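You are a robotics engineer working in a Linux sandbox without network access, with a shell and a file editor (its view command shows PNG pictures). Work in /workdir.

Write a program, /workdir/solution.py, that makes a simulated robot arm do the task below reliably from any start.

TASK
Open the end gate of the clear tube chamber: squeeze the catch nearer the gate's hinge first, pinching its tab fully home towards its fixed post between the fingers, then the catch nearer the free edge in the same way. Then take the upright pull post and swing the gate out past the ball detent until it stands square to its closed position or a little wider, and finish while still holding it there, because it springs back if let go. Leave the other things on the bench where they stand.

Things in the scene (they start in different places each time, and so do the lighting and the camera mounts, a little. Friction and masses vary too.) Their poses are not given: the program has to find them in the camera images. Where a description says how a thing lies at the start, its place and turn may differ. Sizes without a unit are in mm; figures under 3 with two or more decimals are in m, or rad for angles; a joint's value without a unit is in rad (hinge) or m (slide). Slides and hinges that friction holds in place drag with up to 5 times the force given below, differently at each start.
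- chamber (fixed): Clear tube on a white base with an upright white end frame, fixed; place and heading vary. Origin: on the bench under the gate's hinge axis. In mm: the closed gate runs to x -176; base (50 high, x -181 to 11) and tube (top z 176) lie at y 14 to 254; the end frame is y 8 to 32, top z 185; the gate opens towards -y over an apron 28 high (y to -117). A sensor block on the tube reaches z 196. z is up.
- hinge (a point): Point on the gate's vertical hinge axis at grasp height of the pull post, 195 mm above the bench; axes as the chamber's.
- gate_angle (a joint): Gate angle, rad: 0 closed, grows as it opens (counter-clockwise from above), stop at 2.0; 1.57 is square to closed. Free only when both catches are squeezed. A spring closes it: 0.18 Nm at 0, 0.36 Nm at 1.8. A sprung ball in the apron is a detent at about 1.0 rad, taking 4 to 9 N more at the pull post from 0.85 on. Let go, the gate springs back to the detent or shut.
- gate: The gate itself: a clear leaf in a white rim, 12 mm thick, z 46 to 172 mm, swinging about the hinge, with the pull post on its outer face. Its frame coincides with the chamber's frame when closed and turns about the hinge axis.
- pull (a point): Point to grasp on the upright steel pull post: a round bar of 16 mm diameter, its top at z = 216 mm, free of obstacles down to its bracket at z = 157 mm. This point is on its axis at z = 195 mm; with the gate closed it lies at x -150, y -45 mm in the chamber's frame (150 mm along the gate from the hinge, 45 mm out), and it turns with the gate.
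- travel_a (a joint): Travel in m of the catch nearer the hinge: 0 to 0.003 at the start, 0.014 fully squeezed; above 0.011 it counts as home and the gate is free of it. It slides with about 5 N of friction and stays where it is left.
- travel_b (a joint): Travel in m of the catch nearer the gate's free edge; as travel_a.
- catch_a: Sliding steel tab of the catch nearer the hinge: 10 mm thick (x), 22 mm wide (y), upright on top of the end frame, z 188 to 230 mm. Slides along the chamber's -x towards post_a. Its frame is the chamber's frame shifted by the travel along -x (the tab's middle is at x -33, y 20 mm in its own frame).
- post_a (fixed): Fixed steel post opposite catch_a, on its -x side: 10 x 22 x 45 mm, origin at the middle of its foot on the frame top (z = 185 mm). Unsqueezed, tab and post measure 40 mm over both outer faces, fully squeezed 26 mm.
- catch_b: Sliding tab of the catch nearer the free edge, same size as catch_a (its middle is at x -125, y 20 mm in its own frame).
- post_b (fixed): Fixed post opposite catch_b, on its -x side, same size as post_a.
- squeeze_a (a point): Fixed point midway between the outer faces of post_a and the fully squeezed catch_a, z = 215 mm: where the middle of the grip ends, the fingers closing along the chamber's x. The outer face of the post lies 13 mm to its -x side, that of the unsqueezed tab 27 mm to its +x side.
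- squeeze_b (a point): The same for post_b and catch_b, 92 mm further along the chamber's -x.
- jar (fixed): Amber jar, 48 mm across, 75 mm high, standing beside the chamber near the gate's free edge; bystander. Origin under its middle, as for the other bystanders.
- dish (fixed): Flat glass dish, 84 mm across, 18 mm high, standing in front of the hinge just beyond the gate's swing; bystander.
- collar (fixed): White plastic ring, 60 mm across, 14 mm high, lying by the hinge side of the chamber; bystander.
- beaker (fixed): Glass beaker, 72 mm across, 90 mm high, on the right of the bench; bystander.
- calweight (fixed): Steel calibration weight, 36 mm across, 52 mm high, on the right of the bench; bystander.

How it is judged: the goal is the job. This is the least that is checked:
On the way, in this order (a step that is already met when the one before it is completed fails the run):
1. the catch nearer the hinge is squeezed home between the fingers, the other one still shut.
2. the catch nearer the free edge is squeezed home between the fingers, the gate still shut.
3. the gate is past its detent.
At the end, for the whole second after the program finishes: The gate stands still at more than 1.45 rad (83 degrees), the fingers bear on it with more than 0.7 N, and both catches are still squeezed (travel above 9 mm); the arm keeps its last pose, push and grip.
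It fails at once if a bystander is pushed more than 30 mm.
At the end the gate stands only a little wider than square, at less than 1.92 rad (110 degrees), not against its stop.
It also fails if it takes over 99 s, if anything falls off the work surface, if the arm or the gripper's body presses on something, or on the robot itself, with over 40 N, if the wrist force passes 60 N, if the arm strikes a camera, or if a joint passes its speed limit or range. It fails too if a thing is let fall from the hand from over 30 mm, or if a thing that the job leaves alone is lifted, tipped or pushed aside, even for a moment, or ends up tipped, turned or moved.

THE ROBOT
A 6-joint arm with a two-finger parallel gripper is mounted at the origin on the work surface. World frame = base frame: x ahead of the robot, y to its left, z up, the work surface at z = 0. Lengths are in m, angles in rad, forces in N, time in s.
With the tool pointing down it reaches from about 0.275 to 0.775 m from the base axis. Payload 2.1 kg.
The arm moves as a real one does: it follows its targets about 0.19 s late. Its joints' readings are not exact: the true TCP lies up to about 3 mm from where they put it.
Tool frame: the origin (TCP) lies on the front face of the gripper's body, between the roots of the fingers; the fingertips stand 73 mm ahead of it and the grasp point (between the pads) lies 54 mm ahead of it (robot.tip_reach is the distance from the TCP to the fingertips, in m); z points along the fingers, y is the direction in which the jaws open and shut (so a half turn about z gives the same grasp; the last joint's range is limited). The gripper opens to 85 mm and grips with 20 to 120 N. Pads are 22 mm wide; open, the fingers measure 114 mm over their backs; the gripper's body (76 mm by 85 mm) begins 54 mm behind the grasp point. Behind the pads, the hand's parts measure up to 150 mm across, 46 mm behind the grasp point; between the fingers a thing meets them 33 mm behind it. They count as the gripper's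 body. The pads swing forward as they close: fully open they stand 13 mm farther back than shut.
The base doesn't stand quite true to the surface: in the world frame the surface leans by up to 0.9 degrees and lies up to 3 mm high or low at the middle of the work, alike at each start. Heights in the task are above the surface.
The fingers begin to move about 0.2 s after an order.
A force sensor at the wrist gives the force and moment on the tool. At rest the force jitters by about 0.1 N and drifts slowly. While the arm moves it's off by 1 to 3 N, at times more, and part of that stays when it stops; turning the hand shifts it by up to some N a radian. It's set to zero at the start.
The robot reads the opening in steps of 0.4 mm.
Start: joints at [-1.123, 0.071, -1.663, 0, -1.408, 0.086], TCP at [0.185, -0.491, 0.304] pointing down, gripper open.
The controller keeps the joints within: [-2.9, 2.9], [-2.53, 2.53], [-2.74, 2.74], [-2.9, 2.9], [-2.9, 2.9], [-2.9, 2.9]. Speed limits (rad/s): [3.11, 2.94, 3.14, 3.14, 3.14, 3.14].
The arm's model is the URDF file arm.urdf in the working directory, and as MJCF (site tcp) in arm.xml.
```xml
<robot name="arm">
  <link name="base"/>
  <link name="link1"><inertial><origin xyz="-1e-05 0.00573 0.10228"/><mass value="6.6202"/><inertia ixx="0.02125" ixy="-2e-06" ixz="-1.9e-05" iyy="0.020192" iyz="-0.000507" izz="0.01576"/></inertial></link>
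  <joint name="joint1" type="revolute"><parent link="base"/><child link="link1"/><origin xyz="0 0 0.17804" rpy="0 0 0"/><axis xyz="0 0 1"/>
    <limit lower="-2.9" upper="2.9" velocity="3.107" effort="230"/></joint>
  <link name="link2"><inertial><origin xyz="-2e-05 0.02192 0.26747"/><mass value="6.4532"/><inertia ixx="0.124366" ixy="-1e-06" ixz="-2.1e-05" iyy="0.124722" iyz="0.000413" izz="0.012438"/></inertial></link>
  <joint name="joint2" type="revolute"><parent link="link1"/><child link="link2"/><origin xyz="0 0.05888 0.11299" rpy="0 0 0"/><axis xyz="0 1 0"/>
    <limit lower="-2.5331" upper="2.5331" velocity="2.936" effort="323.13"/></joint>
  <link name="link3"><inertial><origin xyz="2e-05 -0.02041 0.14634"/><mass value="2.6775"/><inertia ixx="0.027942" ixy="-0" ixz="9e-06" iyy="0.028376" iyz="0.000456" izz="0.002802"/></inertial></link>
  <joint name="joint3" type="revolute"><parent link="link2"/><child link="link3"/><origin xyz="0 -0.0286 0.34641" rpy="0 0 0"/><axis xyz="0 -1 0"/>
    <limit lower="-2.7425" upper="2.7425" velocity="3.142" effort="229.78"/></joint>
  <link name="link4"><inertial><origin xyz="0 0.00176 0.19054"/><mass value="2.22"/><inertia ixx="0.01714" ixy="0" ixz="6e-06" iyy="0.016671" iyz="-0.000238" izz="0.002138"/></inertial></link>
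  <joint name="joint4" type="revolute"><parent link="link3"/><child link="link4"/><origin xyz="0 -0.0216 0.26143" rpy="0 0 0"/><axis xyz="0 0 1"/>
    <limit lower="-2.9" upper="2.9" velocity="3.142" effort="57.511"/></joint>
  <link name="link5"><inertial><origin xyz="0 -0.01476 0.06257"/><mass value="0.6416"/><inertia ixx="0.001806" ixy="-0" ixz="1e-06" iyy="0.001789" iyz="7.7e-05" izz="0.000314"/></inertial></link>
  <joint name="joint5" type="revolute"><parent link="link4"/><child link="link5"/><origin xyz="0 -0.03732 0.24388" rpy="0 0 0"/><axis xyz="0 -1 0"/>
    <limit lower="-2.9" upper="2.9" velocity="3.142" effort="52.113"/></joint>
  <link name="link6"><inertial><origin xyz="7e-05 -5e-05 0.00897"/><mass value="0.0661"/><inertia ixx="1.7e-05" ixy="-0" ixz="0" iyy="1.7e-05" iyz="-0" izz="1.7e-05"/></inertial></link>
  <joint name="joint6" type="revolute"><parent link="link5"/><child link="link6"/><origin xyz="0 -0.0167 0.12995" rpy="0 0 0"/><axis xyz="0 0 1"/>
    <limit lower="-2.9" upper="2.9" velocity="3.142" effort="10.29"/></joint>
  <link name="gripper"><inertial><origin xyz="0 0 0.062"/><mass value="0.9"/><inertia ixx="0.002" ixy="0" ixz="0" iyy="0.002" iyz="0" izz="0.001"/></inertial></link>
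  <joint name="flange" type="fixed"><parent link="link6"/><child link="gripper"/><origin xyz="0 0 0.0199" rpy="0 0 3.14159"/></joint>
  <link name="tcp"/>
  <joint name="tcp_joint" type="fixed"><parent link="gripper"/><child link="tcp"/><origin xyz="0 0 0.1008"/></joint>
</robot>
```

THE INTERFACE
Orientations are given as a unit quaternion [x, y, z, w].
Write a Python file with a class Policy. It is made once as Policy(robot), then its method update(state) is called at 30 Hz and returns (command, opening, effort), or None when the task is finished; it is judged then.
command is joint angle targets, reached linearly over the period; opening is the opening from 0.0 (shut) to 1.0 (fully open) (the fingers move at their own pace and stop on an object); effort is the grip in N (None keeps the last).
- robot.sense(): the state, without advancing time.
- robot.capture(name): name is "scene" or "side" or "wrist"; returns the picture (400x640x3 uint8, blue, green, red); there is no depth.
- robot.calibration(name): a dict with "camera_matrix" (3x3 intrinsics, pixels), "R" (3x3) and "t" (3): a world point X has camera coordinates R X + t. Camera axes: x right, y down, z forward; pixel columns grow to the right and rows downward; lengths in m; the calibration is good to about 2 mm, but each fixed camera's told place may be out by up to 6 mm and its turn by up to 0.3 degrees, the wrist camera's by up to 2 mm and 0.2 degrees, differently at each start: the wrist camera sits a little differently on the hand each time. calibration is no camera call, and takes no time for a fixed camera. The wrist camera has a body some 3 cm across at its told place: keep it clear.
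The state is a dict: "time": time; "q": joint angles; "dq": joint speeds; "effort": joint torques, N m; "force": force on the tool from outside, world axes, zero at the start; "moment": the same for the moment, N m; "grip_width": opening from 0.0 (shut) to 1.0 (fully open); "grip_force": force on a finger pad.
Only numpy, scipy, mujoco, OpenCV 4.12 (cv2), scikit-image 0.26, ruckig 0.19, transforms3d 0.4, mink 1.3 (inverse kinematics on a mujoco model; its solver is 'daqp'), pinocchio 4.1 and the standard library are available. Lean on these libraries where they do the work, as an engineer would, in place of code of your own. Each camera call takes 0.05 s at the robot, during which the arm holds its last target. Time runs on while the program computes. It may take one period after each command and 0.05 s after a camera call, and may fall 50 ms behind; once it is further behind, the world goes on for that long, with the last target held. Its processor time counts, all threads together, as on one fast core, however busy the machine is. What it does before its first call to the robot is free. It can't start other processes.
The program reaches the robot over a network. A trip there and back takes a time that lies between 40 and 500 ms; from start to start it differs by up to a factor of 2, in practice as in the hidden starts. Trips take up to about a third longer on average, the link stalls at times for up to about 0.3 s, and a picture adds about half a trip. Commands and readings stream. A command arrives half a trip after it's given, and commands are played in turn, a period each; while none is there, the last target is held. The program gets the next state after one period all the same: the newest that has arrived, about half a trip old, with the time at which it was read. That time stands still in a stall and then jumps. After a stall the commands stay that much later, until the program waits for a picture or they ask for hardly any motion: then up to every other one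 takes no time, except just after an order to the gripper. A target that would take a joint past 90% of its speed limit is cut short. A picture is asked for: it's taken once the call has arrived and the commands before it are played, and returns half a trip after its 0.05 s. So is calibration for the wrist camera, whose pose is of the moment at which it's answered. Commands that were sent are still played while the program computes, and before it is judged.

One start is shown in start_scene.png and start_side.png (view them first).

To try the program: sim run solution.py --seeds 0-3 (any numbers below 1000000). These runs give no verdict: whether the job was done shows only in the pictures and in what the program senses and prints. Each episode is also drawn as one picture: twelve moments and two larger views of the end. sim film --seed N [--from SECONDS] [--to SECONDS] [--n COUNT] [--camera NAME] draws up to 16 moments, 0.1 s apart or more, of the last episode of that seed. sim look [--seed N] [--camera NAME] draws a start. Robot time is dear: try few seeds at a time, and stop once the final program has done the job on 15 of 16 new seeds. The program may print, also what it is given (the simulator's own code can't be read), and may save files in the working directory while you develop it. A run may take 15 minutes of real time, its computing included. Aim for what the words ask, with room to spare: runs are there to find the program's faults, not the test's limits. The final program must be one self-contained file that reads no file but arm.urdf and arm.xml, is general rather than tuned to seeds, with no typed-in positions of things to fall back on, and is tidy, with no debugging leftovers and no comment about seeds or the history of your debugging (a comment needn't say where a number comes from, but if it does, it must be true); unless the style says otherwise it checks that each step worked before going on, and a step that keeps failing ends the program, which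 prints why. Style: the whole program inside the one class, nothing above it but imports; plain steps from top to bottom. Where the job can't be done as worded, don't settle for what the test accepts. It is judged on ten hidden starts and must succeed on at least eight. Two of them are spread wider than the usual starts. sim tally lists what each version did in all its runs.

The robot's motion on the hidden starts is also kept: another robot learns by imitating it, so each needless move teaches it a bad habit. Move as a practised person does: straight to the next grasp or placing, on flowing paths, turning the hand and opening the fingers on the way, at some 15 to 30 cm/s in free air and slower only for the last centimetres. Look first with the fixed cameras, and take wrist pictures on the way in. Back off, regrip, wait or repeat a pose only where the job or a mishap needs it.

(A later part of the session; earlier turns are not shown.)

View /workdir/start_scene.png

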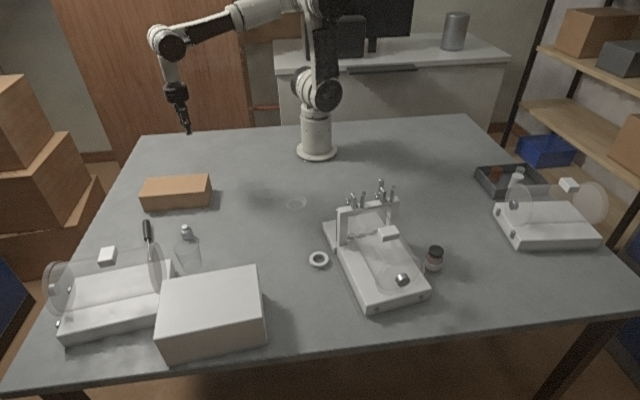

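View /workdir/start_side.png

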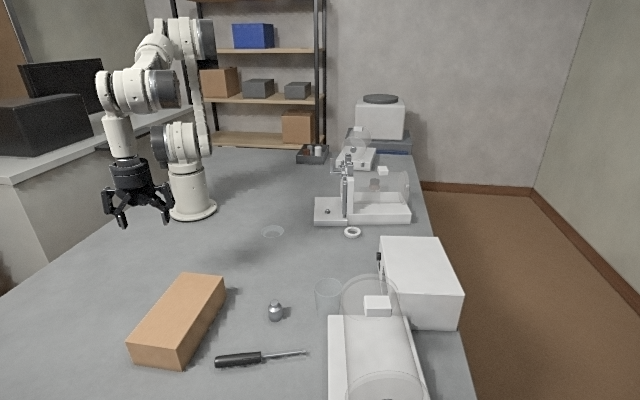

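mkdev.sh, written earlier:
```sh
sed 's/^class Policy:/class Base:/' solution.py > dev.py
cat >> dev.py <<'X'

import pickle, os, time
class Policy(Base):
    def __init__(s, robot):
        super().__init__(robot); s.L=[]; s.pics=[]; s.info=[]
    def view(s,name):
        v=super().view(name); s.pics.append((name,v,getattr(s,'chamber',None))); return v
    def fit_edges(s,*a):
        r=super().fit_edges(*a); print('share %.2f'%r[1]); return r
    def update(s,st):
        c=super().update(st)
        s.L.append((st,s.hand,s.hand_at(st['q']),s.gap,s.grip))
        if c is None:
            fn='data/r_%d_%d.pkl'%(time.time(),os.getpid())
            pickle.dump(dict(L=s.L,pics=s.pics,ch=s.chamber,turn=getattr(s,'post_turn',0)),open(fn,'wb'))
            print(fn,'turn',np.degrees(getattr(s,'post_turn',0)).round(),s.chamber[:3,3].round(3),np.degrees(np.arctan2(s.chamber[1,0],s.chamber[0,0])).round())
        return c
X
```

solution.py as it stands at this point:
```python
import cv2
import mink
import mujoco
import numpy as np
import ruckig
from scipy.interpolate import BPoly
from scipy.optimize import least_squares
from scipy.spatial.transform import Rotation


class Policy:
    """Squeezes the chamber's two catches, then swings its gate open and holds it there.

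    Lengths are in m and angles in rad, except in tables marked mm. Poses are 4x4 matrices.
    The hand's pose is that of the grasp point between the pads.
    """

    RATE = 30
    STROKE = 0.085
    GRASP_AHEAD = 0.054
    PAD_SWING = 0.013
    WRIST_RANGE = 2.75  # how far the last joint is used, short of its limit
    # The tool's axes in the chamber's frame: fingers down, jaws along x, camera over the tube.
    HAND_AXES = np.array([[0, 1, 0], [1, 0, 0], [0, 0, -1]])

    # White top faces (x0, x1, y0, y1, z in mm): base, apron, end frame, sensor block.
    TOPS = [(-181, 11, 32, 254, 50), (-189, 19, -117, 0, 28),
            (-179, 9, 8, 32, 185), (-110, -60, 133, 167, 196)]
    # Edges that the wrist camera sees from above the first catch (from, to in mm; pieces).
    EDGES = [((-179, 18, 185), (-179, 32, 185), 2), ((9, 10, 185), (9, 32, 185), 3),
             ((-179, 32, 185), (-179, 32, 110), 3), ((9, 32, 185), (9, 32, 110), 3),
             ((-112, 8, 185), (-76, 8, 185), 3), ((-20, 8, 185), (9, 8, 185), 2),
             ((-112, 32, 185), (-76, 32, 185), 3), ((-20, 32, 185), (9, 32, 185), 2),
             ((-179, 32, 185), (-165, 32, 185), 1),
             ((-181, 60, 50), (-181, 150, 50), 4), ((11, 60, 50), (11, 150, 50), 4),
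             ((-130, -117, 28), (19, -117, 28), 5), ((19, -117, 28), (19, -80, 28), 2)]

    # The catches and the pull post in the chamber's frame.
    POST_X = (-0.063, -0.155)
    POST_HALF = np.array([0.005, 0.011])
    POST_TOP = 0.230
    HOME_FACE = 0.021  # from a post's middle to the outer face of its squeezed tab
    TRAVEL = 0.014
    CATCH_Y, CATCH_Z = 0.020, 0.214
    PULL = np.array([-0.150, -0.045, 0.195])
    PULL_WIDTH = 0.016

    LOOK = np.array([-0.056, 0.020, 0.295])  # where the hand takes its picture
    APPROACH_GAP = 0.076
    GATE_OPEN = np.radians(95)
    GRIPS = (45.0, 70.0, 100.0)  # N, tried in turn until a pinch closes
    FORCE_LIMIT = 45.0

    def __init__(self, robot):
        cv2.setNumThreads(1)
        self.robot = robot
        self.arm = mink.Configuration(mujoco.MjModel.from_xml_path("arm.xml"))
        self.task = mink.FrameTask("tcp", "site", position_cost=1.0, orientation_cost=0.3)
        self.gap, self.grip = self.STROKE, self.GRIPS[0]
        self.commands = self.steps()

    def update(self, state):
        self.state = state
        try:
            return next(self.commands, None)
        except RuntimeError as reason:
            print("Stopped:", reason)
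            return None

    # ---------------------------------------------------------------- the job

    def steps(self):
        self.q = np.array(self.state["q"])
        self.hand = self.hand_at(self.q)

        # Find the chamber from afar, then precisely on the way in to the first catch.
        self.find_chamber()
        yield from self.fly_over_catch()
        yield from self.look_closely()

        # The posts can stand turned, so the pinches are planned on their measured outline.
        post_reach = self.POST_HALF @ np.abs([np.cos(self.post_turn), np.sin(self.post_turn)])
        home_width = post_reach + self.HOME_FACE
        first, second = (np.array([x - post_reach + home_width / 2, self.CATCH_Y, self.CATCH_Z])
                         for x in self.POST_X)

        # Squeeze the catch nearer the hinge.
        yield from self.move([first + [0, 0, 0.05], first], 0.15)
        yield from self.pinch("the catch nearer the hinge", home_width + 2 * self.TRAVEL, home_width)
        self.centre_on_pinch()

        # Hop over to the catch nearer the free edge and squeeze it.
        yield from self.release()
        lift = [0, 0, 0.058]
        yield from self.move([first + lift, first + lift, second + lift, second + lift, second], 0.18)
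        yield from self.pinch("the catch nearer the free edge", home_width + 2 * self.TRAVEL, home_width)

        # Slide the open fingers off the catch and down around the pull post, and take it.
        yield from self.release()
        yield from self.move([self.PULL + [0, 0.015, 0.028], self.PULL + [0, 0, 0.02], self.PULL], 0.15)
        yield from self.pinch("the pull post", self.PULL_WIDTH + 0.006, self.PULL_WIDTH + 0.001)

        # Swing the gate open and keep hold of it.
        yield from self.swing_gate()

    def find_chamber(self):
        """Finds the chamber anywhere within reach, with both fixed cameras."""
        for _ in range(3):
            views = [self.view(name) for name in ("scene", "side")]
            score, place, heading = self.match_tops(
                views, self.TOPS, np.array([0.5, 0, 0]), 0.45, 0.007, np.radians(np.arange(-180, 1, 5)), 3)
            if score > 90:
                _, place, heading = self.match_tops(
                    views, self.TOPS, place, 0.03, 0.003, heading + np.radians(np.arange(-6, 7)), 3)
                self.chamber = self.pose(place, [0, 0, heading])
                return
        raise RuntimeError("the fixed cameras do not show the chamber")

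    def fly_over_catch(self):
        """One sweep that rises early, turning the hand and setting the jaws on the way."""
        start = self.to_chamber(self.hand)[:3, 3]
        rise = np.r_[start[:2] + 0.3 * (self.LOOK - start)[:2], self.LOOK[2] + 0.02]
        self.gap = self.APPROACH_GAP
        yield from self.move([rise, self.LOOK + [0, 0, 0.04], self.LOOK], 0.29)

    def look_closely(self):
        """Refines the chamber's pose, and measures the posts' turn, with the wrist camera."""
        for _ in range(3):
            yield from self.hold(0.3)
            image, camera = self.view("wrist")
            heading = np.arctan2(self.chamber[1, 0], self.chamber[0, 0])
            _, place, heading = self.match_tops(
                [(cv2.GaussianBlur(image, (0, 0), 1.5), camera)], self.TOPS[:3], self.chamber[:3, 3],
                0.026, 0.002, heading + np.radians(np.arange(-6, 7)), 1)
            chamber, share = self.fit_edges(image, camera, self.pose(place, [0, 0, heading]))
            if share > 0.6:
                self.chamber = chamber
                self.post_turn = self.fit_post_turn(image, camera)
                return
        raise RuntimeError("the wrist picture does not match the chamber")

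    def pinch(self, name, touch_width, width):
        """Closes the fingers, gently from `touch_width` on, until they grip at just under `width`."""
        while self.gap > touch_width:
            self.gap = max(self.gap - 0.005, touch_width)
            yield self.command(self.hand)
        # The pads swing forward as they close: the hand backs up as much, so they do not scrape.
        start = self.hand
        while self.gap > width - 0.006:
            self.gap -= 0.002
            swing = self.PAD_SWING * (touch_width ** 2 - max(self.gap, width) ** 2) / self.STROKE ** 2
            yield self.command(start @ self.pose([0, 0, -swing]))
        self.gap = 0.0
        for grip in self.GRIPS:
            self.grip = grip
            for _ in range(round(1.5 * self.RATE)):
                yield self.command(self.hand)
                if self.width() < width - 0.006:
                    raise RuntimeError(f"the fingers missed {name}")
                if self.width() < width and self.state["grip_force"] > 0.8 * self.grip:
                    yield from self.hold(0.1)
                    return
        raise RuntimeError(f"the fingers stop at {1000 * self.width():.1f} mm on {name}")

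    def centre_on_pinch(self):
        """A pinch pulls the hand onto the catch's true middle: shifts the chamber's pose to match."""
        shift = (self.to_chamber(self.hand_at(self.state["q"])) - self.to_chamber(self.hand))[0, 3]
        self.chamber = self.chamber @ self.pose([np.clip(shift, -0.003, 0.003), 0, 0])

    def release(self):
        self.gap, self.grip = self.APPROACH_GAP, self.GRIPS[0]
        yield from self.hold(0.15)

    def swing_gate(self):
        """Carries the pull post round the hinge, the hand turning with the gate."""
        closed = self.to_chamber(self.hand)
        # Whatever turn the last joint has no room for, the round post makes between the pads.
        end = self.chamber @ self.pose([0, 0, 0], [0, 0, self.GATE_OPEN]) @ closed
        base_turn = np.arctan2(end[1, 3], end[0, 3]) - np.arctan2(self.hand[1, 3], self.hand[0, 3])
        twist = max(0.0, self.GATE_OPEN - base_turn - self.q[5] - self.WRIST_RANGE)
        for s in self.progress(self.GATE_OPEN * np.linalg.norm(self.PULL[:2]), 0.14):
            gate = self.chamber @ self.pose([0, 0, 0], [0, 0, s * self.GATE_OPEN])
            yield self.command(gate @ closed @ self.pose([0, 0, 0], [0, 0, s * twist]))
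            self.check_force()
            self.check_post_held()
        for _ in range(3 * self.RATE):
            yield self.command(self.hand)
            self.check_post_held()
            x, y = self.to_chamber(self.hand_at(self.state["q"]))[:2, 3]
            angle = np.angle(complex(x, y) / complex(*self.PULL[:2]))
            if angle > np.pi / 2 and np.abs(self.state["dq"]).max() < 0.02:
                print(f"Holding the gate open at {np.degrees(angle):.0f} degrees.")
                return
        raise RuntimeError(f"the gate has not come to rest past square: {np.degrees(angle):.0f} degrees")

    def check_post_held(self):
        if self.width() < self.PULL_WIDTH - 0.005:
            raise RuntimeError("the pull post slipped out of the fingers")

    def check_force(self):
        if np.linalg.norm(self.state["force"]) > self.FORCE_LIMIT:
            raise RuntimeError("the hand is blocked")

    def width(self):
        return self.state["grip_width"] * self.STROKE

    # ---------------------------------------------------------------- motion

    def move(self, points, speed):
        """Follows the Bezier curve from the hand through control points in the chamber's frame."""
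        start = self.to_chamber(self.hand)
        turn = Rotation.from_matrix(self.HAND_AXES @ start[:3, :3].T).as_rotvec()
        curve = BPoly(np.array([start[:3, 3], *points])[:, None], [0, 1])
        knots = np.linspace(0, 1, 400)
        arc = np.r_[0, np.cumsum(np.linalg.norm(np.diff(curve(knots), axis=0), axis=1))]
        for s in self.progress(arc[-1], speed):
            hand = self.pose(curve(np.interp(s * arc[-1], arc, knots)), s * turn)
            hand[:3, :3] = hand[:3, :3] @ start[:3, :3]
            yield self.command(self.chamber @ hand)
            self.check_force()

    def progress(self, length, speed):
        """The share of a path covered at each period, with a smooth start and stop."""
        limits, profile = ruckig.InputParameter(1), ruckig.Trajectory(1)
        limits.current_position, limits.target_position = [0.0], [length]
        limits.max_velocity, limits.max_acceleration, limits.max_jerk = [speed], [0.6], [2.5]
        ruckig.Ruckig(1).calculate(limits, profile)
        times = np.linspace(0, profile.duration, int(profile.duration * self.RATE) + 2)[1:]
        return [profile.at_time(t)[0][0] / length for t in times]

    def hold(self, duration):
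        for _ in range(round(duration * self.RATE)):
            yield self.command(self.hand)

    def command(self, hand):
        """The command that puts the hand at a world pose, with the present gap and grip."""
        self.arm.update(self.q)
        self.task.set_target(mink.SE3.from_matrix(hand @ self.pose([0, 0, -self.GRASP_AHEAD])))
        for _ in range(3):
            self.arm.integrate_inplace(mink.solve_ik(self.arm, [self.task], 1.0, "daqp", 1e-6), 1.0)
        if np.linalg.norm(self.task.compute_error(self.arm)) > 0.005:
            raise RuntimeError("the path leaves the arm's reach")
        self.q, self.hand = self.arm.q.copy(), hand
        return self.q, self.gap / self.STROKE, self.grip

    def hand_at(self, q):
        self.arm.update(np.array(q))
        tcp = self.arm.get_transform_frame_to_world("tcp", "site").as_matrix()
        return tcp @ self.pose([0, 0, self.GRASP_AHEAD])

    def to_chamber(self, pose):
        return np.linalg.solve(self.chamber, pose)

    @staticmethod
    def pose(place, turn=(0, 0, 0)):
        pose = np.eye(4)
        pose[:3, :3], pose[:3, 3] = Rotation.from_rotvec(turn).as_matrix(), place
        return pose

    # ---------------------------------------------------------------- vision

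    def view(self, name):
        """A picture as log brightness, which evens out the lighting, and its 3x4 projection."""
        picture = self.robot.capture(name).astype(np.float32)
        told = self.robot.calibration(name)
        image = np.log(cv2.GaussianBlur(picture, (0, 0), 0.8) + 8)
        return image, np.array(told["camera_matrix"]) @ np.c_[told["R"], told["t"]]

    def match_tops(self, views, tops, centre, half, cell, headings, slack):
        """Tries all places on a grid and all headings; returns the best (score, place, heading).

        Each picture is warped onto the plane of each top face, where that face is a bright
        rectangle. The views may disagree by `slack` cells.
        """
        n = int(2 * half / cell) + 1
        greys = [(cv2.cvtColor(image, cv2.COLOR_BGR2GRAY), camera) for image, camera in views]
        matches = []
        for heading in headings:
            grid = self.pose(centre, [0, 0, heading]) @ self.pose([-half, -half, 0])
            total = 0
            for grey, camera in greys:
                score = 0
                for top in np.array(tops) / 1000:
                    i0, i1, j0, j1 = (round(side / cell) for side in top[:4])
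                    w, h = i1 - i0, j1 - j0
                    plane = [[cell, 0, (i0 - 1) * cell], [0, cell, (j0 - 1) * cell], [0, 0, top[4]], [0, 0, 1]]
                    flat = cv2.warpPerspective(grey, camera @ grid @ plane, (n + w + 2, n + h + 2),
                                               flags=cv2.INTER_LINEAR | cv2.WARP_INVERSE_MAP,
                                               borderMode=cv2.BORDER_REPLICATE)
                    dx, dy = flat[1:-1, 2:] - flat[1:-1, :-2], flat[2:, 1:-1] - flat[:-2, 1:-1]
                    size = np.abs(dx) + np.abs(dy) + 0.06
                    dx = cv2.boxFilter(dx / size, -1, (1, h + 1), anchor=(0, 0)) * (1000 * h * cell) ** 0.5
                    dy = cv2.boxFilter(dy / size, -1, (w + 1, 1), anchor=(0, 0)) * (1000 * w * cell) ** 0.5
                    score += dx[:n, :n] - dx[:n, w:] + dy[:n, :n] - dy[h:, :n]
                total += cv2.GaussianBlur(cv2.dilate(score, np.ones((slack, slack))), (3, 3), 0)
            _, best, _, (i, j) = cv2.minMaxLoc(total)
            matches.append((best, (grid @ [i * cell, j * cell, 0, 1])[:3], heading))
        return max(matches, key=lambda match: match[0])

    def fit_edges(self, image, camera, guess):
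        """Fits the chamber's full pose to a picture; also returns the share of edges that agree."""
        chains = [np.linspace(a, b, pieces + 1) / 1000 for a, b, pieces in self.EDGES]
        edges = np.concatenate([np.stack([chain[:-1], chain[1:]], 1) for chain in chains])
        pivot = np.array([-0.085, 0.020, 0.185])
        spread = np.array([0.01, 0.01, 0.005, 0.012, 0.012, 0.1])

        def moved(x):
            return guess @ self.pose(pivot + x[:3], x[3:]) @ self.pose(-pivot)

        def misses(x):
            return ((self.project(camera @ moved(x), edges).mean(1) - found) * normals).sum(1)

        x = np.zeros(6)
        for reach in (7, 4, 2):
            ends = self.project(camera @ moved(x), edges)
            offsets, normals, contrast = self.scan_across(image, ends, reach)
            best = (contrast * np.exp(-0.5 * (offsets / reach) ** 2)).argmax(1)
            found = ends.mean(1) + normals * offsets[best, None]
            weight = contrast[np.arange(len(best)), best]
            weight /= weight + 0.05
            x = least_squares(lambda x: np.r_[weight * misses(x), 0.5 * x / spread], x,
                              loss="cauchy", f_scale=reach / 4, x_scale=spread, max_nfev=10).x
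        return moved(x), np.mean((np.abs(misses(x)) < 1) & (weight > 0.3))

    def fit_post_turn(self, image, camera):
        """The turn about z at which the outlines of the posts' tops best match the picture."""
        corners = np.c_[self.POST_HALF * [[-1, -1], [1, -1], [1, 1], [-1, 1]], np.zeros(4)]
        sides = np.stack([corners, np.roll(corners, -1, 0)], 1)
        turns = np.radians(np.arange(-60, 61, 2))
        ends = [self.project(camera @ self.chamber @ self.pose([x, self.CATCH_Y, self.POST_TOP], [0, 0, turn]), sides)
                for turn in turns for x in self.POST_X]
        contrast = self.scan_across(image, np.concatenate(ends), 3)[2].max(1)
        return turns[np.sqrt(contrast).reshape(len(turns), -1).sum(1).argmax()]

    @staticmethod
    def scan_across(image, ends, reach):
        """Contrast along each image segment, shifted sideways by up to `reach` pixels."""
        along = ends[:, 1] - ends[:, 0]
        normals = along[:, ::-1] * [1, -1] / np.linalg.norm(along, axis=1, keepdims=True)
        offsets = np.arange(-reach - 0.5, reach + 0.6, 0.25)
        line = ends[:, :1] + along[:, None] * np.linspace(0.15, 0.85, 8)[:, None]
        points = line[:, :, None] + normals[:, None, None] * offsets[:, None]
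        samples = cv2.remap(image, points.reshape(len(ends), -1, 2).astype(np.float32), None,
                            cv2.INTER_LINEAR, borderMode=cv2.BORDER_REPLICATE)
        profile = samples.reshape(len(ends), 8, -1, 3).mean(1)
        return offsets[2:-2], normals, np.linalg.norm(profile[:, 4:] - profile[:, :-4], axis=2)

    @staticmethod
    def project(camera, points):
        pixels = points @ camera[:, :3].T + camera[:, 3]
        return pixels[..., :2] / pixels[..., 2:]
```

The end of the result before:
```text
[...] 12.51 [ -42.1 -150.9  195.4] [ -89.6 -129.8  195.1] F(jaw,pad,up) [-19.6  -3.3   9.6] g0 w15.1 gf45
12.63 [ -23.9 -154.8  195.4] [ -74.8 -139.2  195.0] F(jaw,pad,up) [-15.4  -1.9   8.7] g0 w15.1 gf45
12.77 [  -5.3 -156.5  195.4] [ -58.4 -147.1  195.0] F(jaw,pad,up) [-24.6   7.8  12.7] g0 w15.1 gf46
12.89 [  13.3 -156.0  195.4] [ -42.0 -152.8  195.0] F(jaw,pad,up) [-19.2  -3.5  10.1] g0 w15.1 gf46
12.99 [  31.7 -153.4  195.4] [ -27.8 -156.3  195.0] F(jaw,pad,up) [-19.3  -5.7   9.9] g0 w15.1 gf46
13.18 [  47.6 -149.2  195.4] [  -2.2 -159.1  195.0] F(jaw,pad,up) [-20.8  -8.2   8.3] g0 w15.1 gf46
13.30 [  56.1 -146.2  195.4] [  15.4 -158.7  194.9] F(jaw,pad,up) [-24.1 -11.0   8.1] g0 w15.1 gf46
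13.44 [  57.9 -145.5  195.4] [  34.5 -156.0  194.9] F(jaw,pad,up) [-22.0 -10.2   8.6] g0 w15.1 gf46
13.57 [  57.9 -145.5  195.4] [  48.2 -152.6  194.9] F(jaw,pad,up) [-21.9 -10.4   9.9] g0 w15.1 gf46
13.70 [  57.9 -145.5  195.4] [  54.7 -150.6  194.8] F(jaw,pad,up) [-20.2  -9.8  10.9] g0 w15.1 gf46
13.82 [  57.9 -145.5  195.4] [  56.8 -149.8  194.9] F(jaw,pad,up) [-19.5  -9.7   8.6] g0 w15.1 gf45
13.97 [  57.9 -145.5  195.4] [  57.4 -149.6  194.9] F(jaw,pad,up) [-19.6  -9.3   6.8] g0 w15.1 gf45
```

```bash
cd /workdir; python - <<'E'
s=open('solution.py').read()
def rep(a,b):
    global s
    assert s.count(a)==1,a
    s=s.replace(a,b)
rep('''                    yield from self.hold(0.1)
''','''                    yield from self.hold(0.1)
                    print(f"Pinched {name} to {1000 * self.width():.1f} mm with {grip:.0f} N.")
''')
rep('''                self.post_turn = self.fit_post_turn(image, camera)
''','''                self.post_turn = self.fit_post_turn(image, camera)
                print(f"Found the chamber: {share:.0%} of its edges match, "
                      f"posts turned {np.degrees(self.post_turn):.0f} degrees.")
''')
rep("return moved(x), np.mean(","return moved(x), np.mean(")
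rep("The views may disagree by `slack` cells.","The views may disagree within a window `slack` cells wide.")
open('solution.py','w').write(s)
E
sim run solution.py --seeds 100-107 | grep -v printed
```

```text
seed 100: ran (15.37 s, 0.13 s of it while the program computed)
  peaks (forces smoothed over 0.04 s; joint_speed as a share of its limit): {'wrist_N': 15.03, 'joint_speed': 0.36}
    Found the chamber: 92% of its edges match, posts turned -34 degrees.
    Pinched the catch nearer the hinge to 29.2 mm with 45 N.
    Pinched the catch nearer the free edge to 29.5 mm with 45 N.
    Pinched the pull post to 15.1 mm with 45 N.
    Holding the gate open at 95 degrees.
seed 101: ran (16.23 s, 0.12 s of it while the program computed)
  peaks (forces smoothed over 0.04 s; joint_speed as a share of its limit): {'wrist_N': 14.48, 'joint_speed': 0.37}
    Found the chamber: 89% of its edges match, posts turned -36 degrees.
    Pinched the catch nearer the hinge to 29.2 mm with 45 N.
    Pinched the catch nearer the free edge to 29.2 mm with 45 N.
    Pinched the pull post to 15.1 mm with 45 N.
    Holding the gate open at 95 degrees.
seed 102: ran (15.47 s, 0.1 s of it while the program computed)
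  peaks (forces smoothed over 0.04 s; joint_speed as a share of its limit): {'wrist_N': 15.61, 'joint_speed': 0.37}
    Found the chamber: 100% of its edges match, posts turned -34 degrees.
    Pinched the catch nearer the hinge to 29.2 mm with 45 N.
    Pinched the catch nearer the free edge to 29.5 mm with 45 N.
    Pinched the pull post to 15.1 mm with 45 N.
    Holding the gate open at 95 degrees.
seed 103: ran (15.22 s, 0.12 s of it while the program computed)
  peaks (forces smoothed over 0.04 s; joint_speed as a share of its limit): {'wrist_N': 15.84, 'joint_speed': 0.37}
    Found the chamber: 92% of its edges match, posts turned -34 degrees.
    Pinched the catch nearer the hinge to 29.2 mm with 45 N.
    Pinched the catch nearer the free edge to 29.2 mm with 45 N.
    Pinched the pull post to 15.1 mm with 45 N.
    Holding the gate open at 95 degrees.
seed 104: ran (15.65 s, 0.12 s of it while the program computed)
  peaks (forces smoothed over 0.04 s; joint_speed as a share of its limit): {'wrist_N': 13.98, 'joint_speed': 0.37}
    Found the chamber: 92% of its edges match, posts turned -36 degrees.
    Pinched the catch nearer the hinge to 29.2 mm with 45 N.
    Pinched the catch nearer the free edge to 29.2 mm with 45 N.
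    Pinched the pull post to 15.1 mm with 45 N.
    Holding the gate open at 95 degrees.
seed 105: ran (15.82 s, 0.12 s of it while the program computed)
  peaks (forces smoothed over 0.04 s; joint_speed as a share of its limit): {'wrist_N': 22.29, 'joint_speed': 0.38}
    Found the chamber: 100% of its edges match, posts turned -36 degrees.
    Pinched the catch nearer the hinge to 29.2 mm with 45 N.
    Pinched the catch nearer the free edge to 29.2 mm with 45 N.
    Pinched the pull post to 15.1 mm with 45 N.
    Holding the gate open at 95 degrees.
seed 106: ran (15.24 s, 0.12 s of it while the program computed)
  peaks (forces smoothed over 0.04 s; joint_speed as a share of its limit): {'wrist_N': 14.17, 'joint_speed': 0.36}
    Found the chamber: 95% of its edges match, posts turned -34 degrees.
    Pinched the catch nearer the hinge to 29.2 mm with 45 N.
    Pinched the catch nearer the free edge to 29.5 mm with 45 N.
    Pinched the pull post to 15.1 mm with 45 N.
    Holding the gate open at 95 degrees.
seed 107: ran (15.4 s, 0.11 s of it while the program computed)
  peaks (forces smoothed over 0.04 s; joint_speed as a share of its limit): {'wrist_N': 24.72, 'joint_speed': 0.39}
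    Found the chamber: 81% of its edges match, posts turned -36 degrees.
    Pinched the catch nearer the hinge to 29.2 mm with 45 N.
    Pinched the catch nearer the free edge to 29.2 mm with 45 N.
    Pinched the pull post to 15.1 mm with 45 N.
    Holding the gate open at 95 degrees.
seed 100 drawn, picture: /workdir/pics/film_31_100.png
seed 101 drawn, picture: /workdir/pics/film_31_101.png
seed 102 drawn, picture: /workdir/pics/film_31_102.png
seed 103 drawn, picture: /workdir/pics/film_31_103.png
seed 104 drawn, picture: /workdir/pics/film_31_104.png
seed 105 drawn, picture: /workdir/pics/film_31_105.png
seed 106 drawn, picture: /workdir/pics/film_31_106.png
seed 107 drawn, picture: /workdir/pics/film_31_107.png
8 run
```

```bash
cd /workdir; sim run solution.py --seeds 108-115 | grep -v -e printed -e drawn; python - <<'E'
import cv2,glob,numpy as np
fs=sorted([f for f in glob.glob('pics/film_*_1??.png')],key=lambda f:f[-7:])
ims=[cv2.resize(cv2.imread(f)[675:],None,fx=.55,fy=.55,interpolation=cv2.INTER_AREA) for f in fs]
ims+= [ims[0]*0]*(18-len(ims))
cv2.imwrite('z.png',np.vstack([np.hstack(ims[i:i+3]) for i in range(0,18,3)]))
E
sim tally | tail -15
```

View /workdir/z.png

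```text
seed 108: ran (15.22 s, 0.13 s of it while the program computed)
  peaks (forces smoothed over 0.04 s; joint_speed as a share of its limit): {'wrist_N': 16.99, 'joint_speed': 0.38}
    Found the chamber: 97% of its edges match, posts turned -34 degrees.
    Pinched the catch nearer the hinge to 29.2 mm with 45 N.
    Pinched the catch nearer the free edge to 29.5 mm with 45 N.
    Pinched the pull post to 15.1 mm with 45 N.
    Holding the gate open at 95 degrees.
seed 109: ran (15.67 s, 0.1 s of it while the program computed)
  peaks (forces smoothed over 0.04 s; joint_speed as a share of its limit): {'wrist_N': 18.81, 'joint_speed': 0.38}
    Found the chamber: 89% of its edges match, posts turned -36 degrees.
    Pinched the catch nearer the hinge to 29.2 mm with 45 N.
    Pinched the catch nearer the free edge to 29.2 mm with 45 N.
    Pinched the pull post to 15.1 mm with 45 N.
    Holding the gate open at 95 degrees.
seed 110: ran (14.92 s, 0.12 s of it while the program computed)
  peaks (forces smoothed over 0.04 s; joint_speed as a share of its limit): {'wrist_N': 14.88, 'joint_speed': 0.38}
    Found the chamber: 100% of its edges match, posts turned -34 degrees.
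    Pinched the catch nearer the hinge to 29.2 mm with 45 N.
    Pinched the catch nearer the free edge to 29.2 mm with 45 N.
    Pinched the pull post to 15.1 mm with 45 N.
    Holding the gate open at 95 degrees.
seed 111: ran (14.85 s, 0.11 s of it while the program computed)
  peaks (forces smoothed over 0.04 s; joint_speed as a share of its limit): {'wrist_N': 17.98, 'joint_speed': 0.36}
    Found the chamber: 89% of its edges match, posts turned -36 degrees.
    Pinched the catch nearer the hinge to 29.2 mm with 45 N.
    Pinched the catch nearer the free edge to 29.5 mm with 45 N.
    Pinched the pull post to 15.1 mm with 45 N.
    Holding the gate open at 95 degrees.
seed 112: ran (15.8 s, 0.13 s of it while the program computed)
  peaks (forces smoothed over 0.04 s; joint_speed as a share of its limit): {'wrist_N': 16.72, 'joint_speed': 0.38}
    Found the chamber: 100% of its edges match, posts turned -34 degrees.
    Pinched the catch nearer the hinge to 29.2 mm with 45 N.
    Pinched the catch nearer the free edge to 29.5 mm with 45 N.
    Pinched the pull post to 15.1 mm with 45 N.
    Holding the gate open at 95 degrees.
seed 113: ran (14.71 s, 0.12 s of it while the program computed)
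  peaks (forces smoothed over 0.04 s; joint_speed as a share of its limit): {'wrist_N': 24.3, 'joint_speed': 0.39}
    Found the chamber: 84% of its edges match, posts turned -34 degrees.
    Pinched the catch nearer the hinge to 29.2 mm with 45 N.
    Pinched the catch nearer the free edge to 29.2 mm with 45 N.
    Pinched the pull post to 15.1 mm with 45 N.
    Holding the gate open at 94 degrees.
seed 114: ran (14.83 s, 0.13 s of it while the program computed)
  peaks (forces smoothed over 0.04 s; joint_speed as a share of its limit): {'wrist_N': 16.59, 'joint_speed': 0.38}
    Found the chamber: 97% of its edges match, posts turned -36 degrees.
    Pinched the catch nearer the hinge to 29.2 mm with 45 N.
    Pinched the catch nearer the free edge to 29.5 mm with 45 N.
    Pinched the pull post to 15.1 mm with 45 N.
    Holding the gate open at 95 degrees.
seed 115: ran (15.36 s, 0.12 s of it while the program computed)
  peaks (forces smoothed over 0.04 s; joint_speed as a share of its limit): {'wrist_N': 22.26, 'joint_speed': 0.36}
    Found the chamber: 97% of its edges match, posts turned -34 degrees.
    Pinched the catch nearer the hinge to 29.2 mm with 45 N.
    Pinched the catch nearer the free edge to 29.5 mm with 45 N.
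    Pinched the pull post to 15.1 mm with 45 N.
    Holding the gate open at 95 degrees.
8 run
version 1, grab.py: 2 runs, on seeds 0-1; peak wrist force 0 N, highest fall 0 mm
version 2, grab.py: 10 runs, on seeds 2-11; peak wrist force 0 N, highest fall 0 mm
version 3, hover.py: 3 runs, on seeds 0,3,9; peak wrist force 0 N, highest fall 0 mm
version 4, dev.py: 1 runs, on seeds 0; peak wrist force 26 N, highest fall 0 mm
version 5, dev.py: 4 runs, on seeds 1-4; peak wrist force 30 N, highest fall 0 mm
version 6, dev_twist.py: 1 runs, on seeds 3; peak wrist force 25 N, highest fall 0 mm
version 7, dev.py: 2 runs, on seeds 6,10; peak wrist force 17 N, highest fall 0 mm
version 8, solution.py as it stands: 16 runs, on seeds 100-115; peak wrist force 25 N, highest fall 0 mm
```

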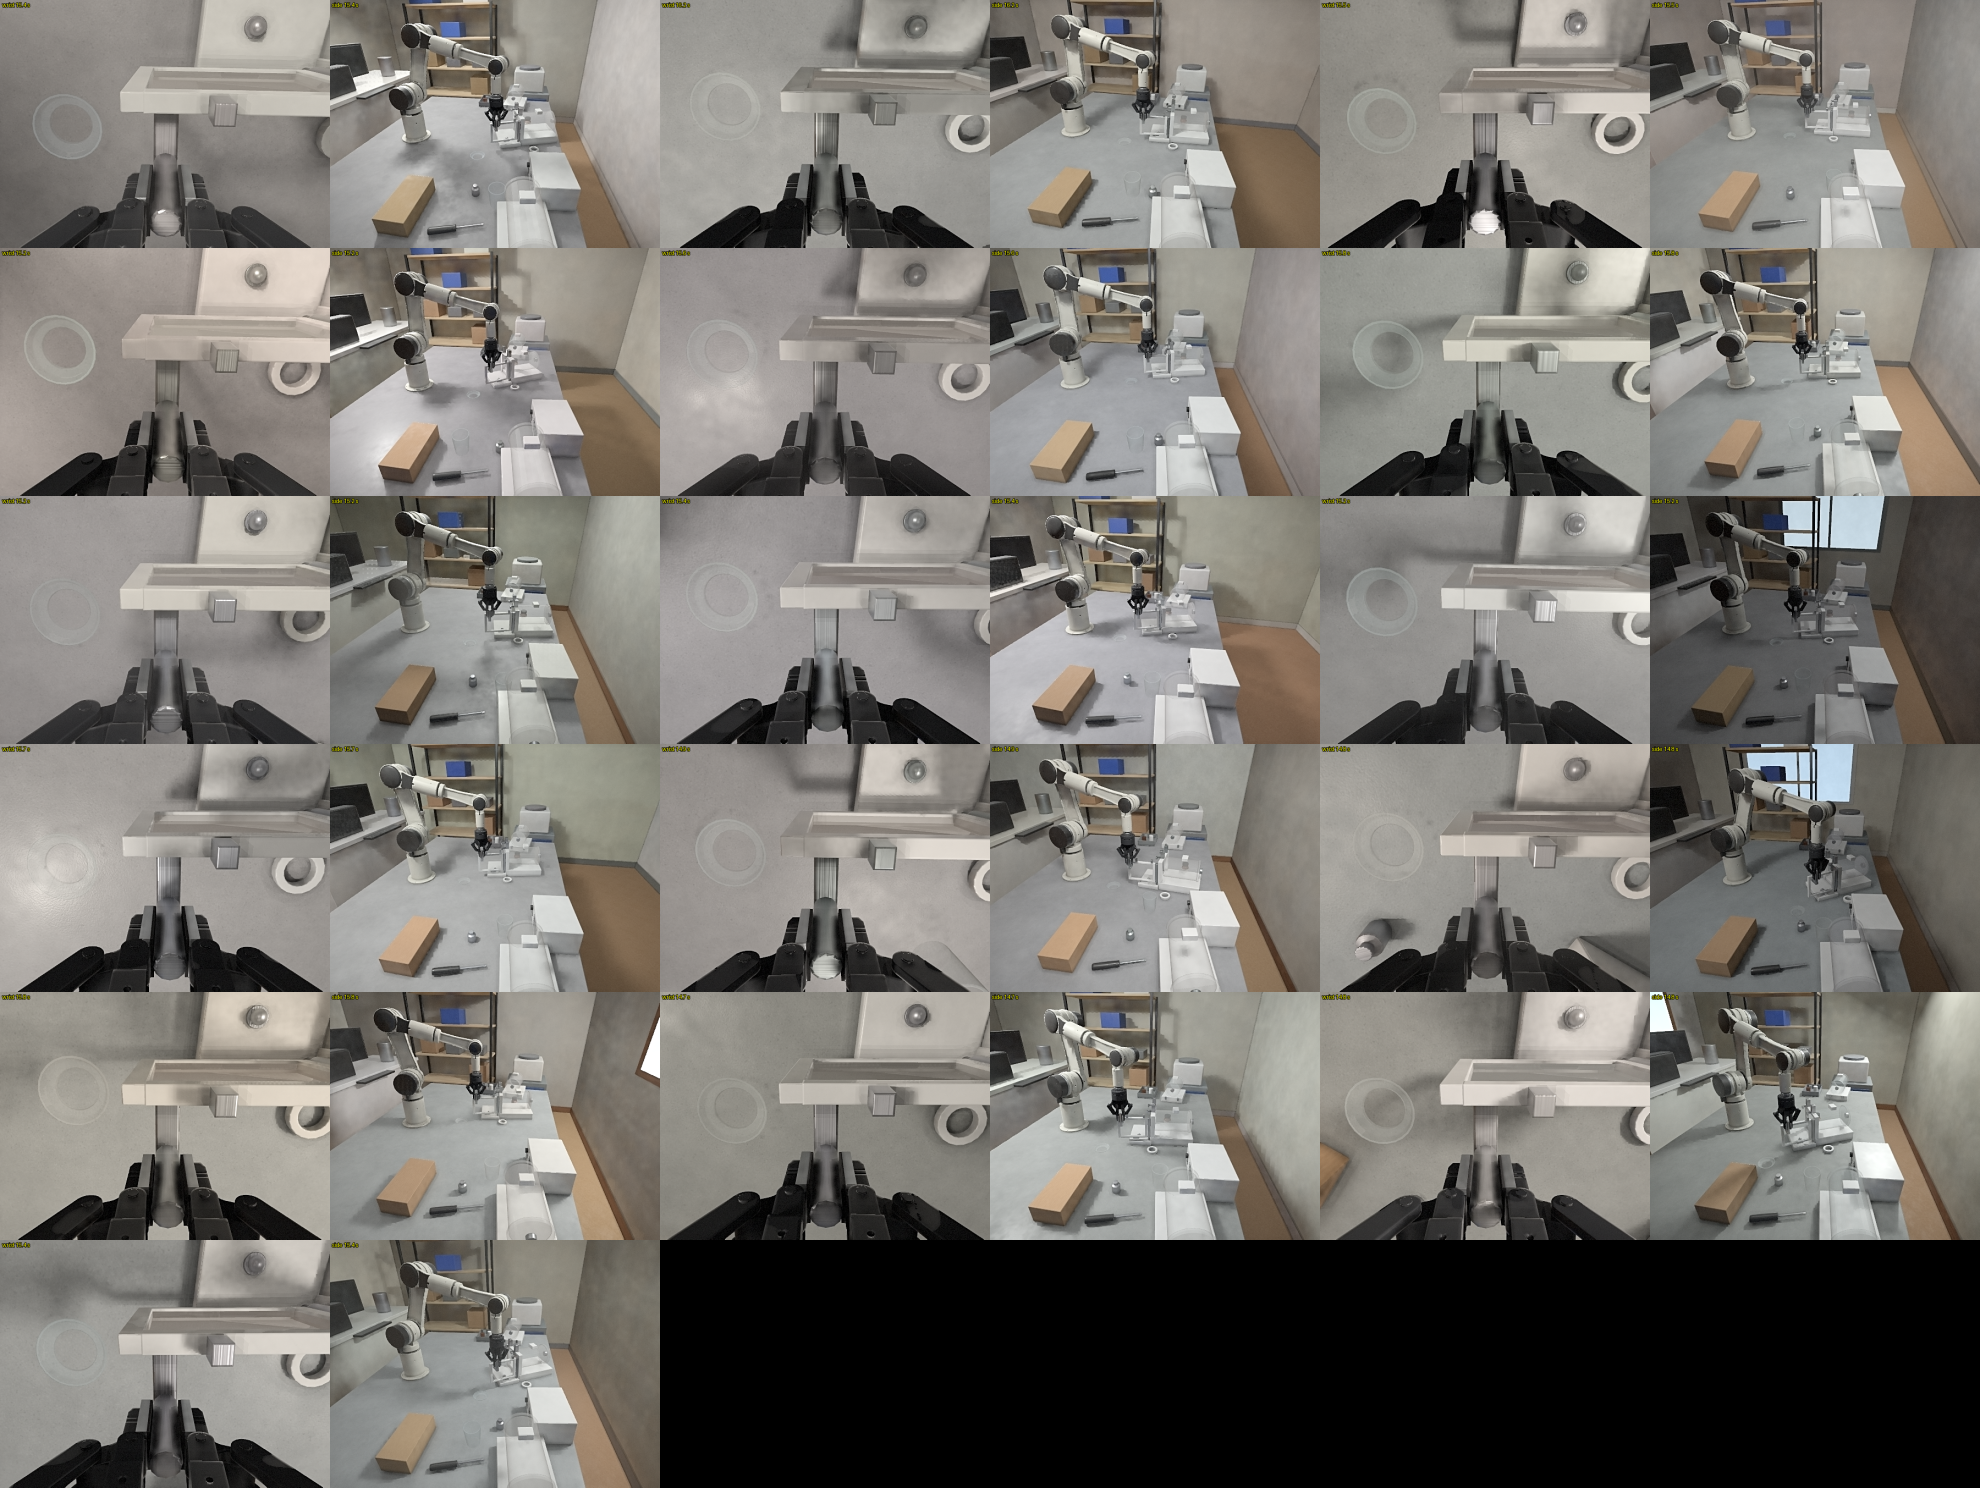

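```bash
cd /workdir; mkdir -p scratch; mv co.py dev.py dev_twist.py fit0.py grab.py hover.py kin.py m.py mkdev.sh show.py sum.py t.py wf.py z.png scene.png side.png data scratch/; rm -rf __pycache__; ls; sim tally | tail -1
```

```text
arm.urdf
arm.xml
pics
scratch
solution.py
start_scene.png
start_side.png
version 8, solution.py as it stands: 16 runs, on seeds 100-115; peak wrist force 25 N, highest fall 0 mm
```

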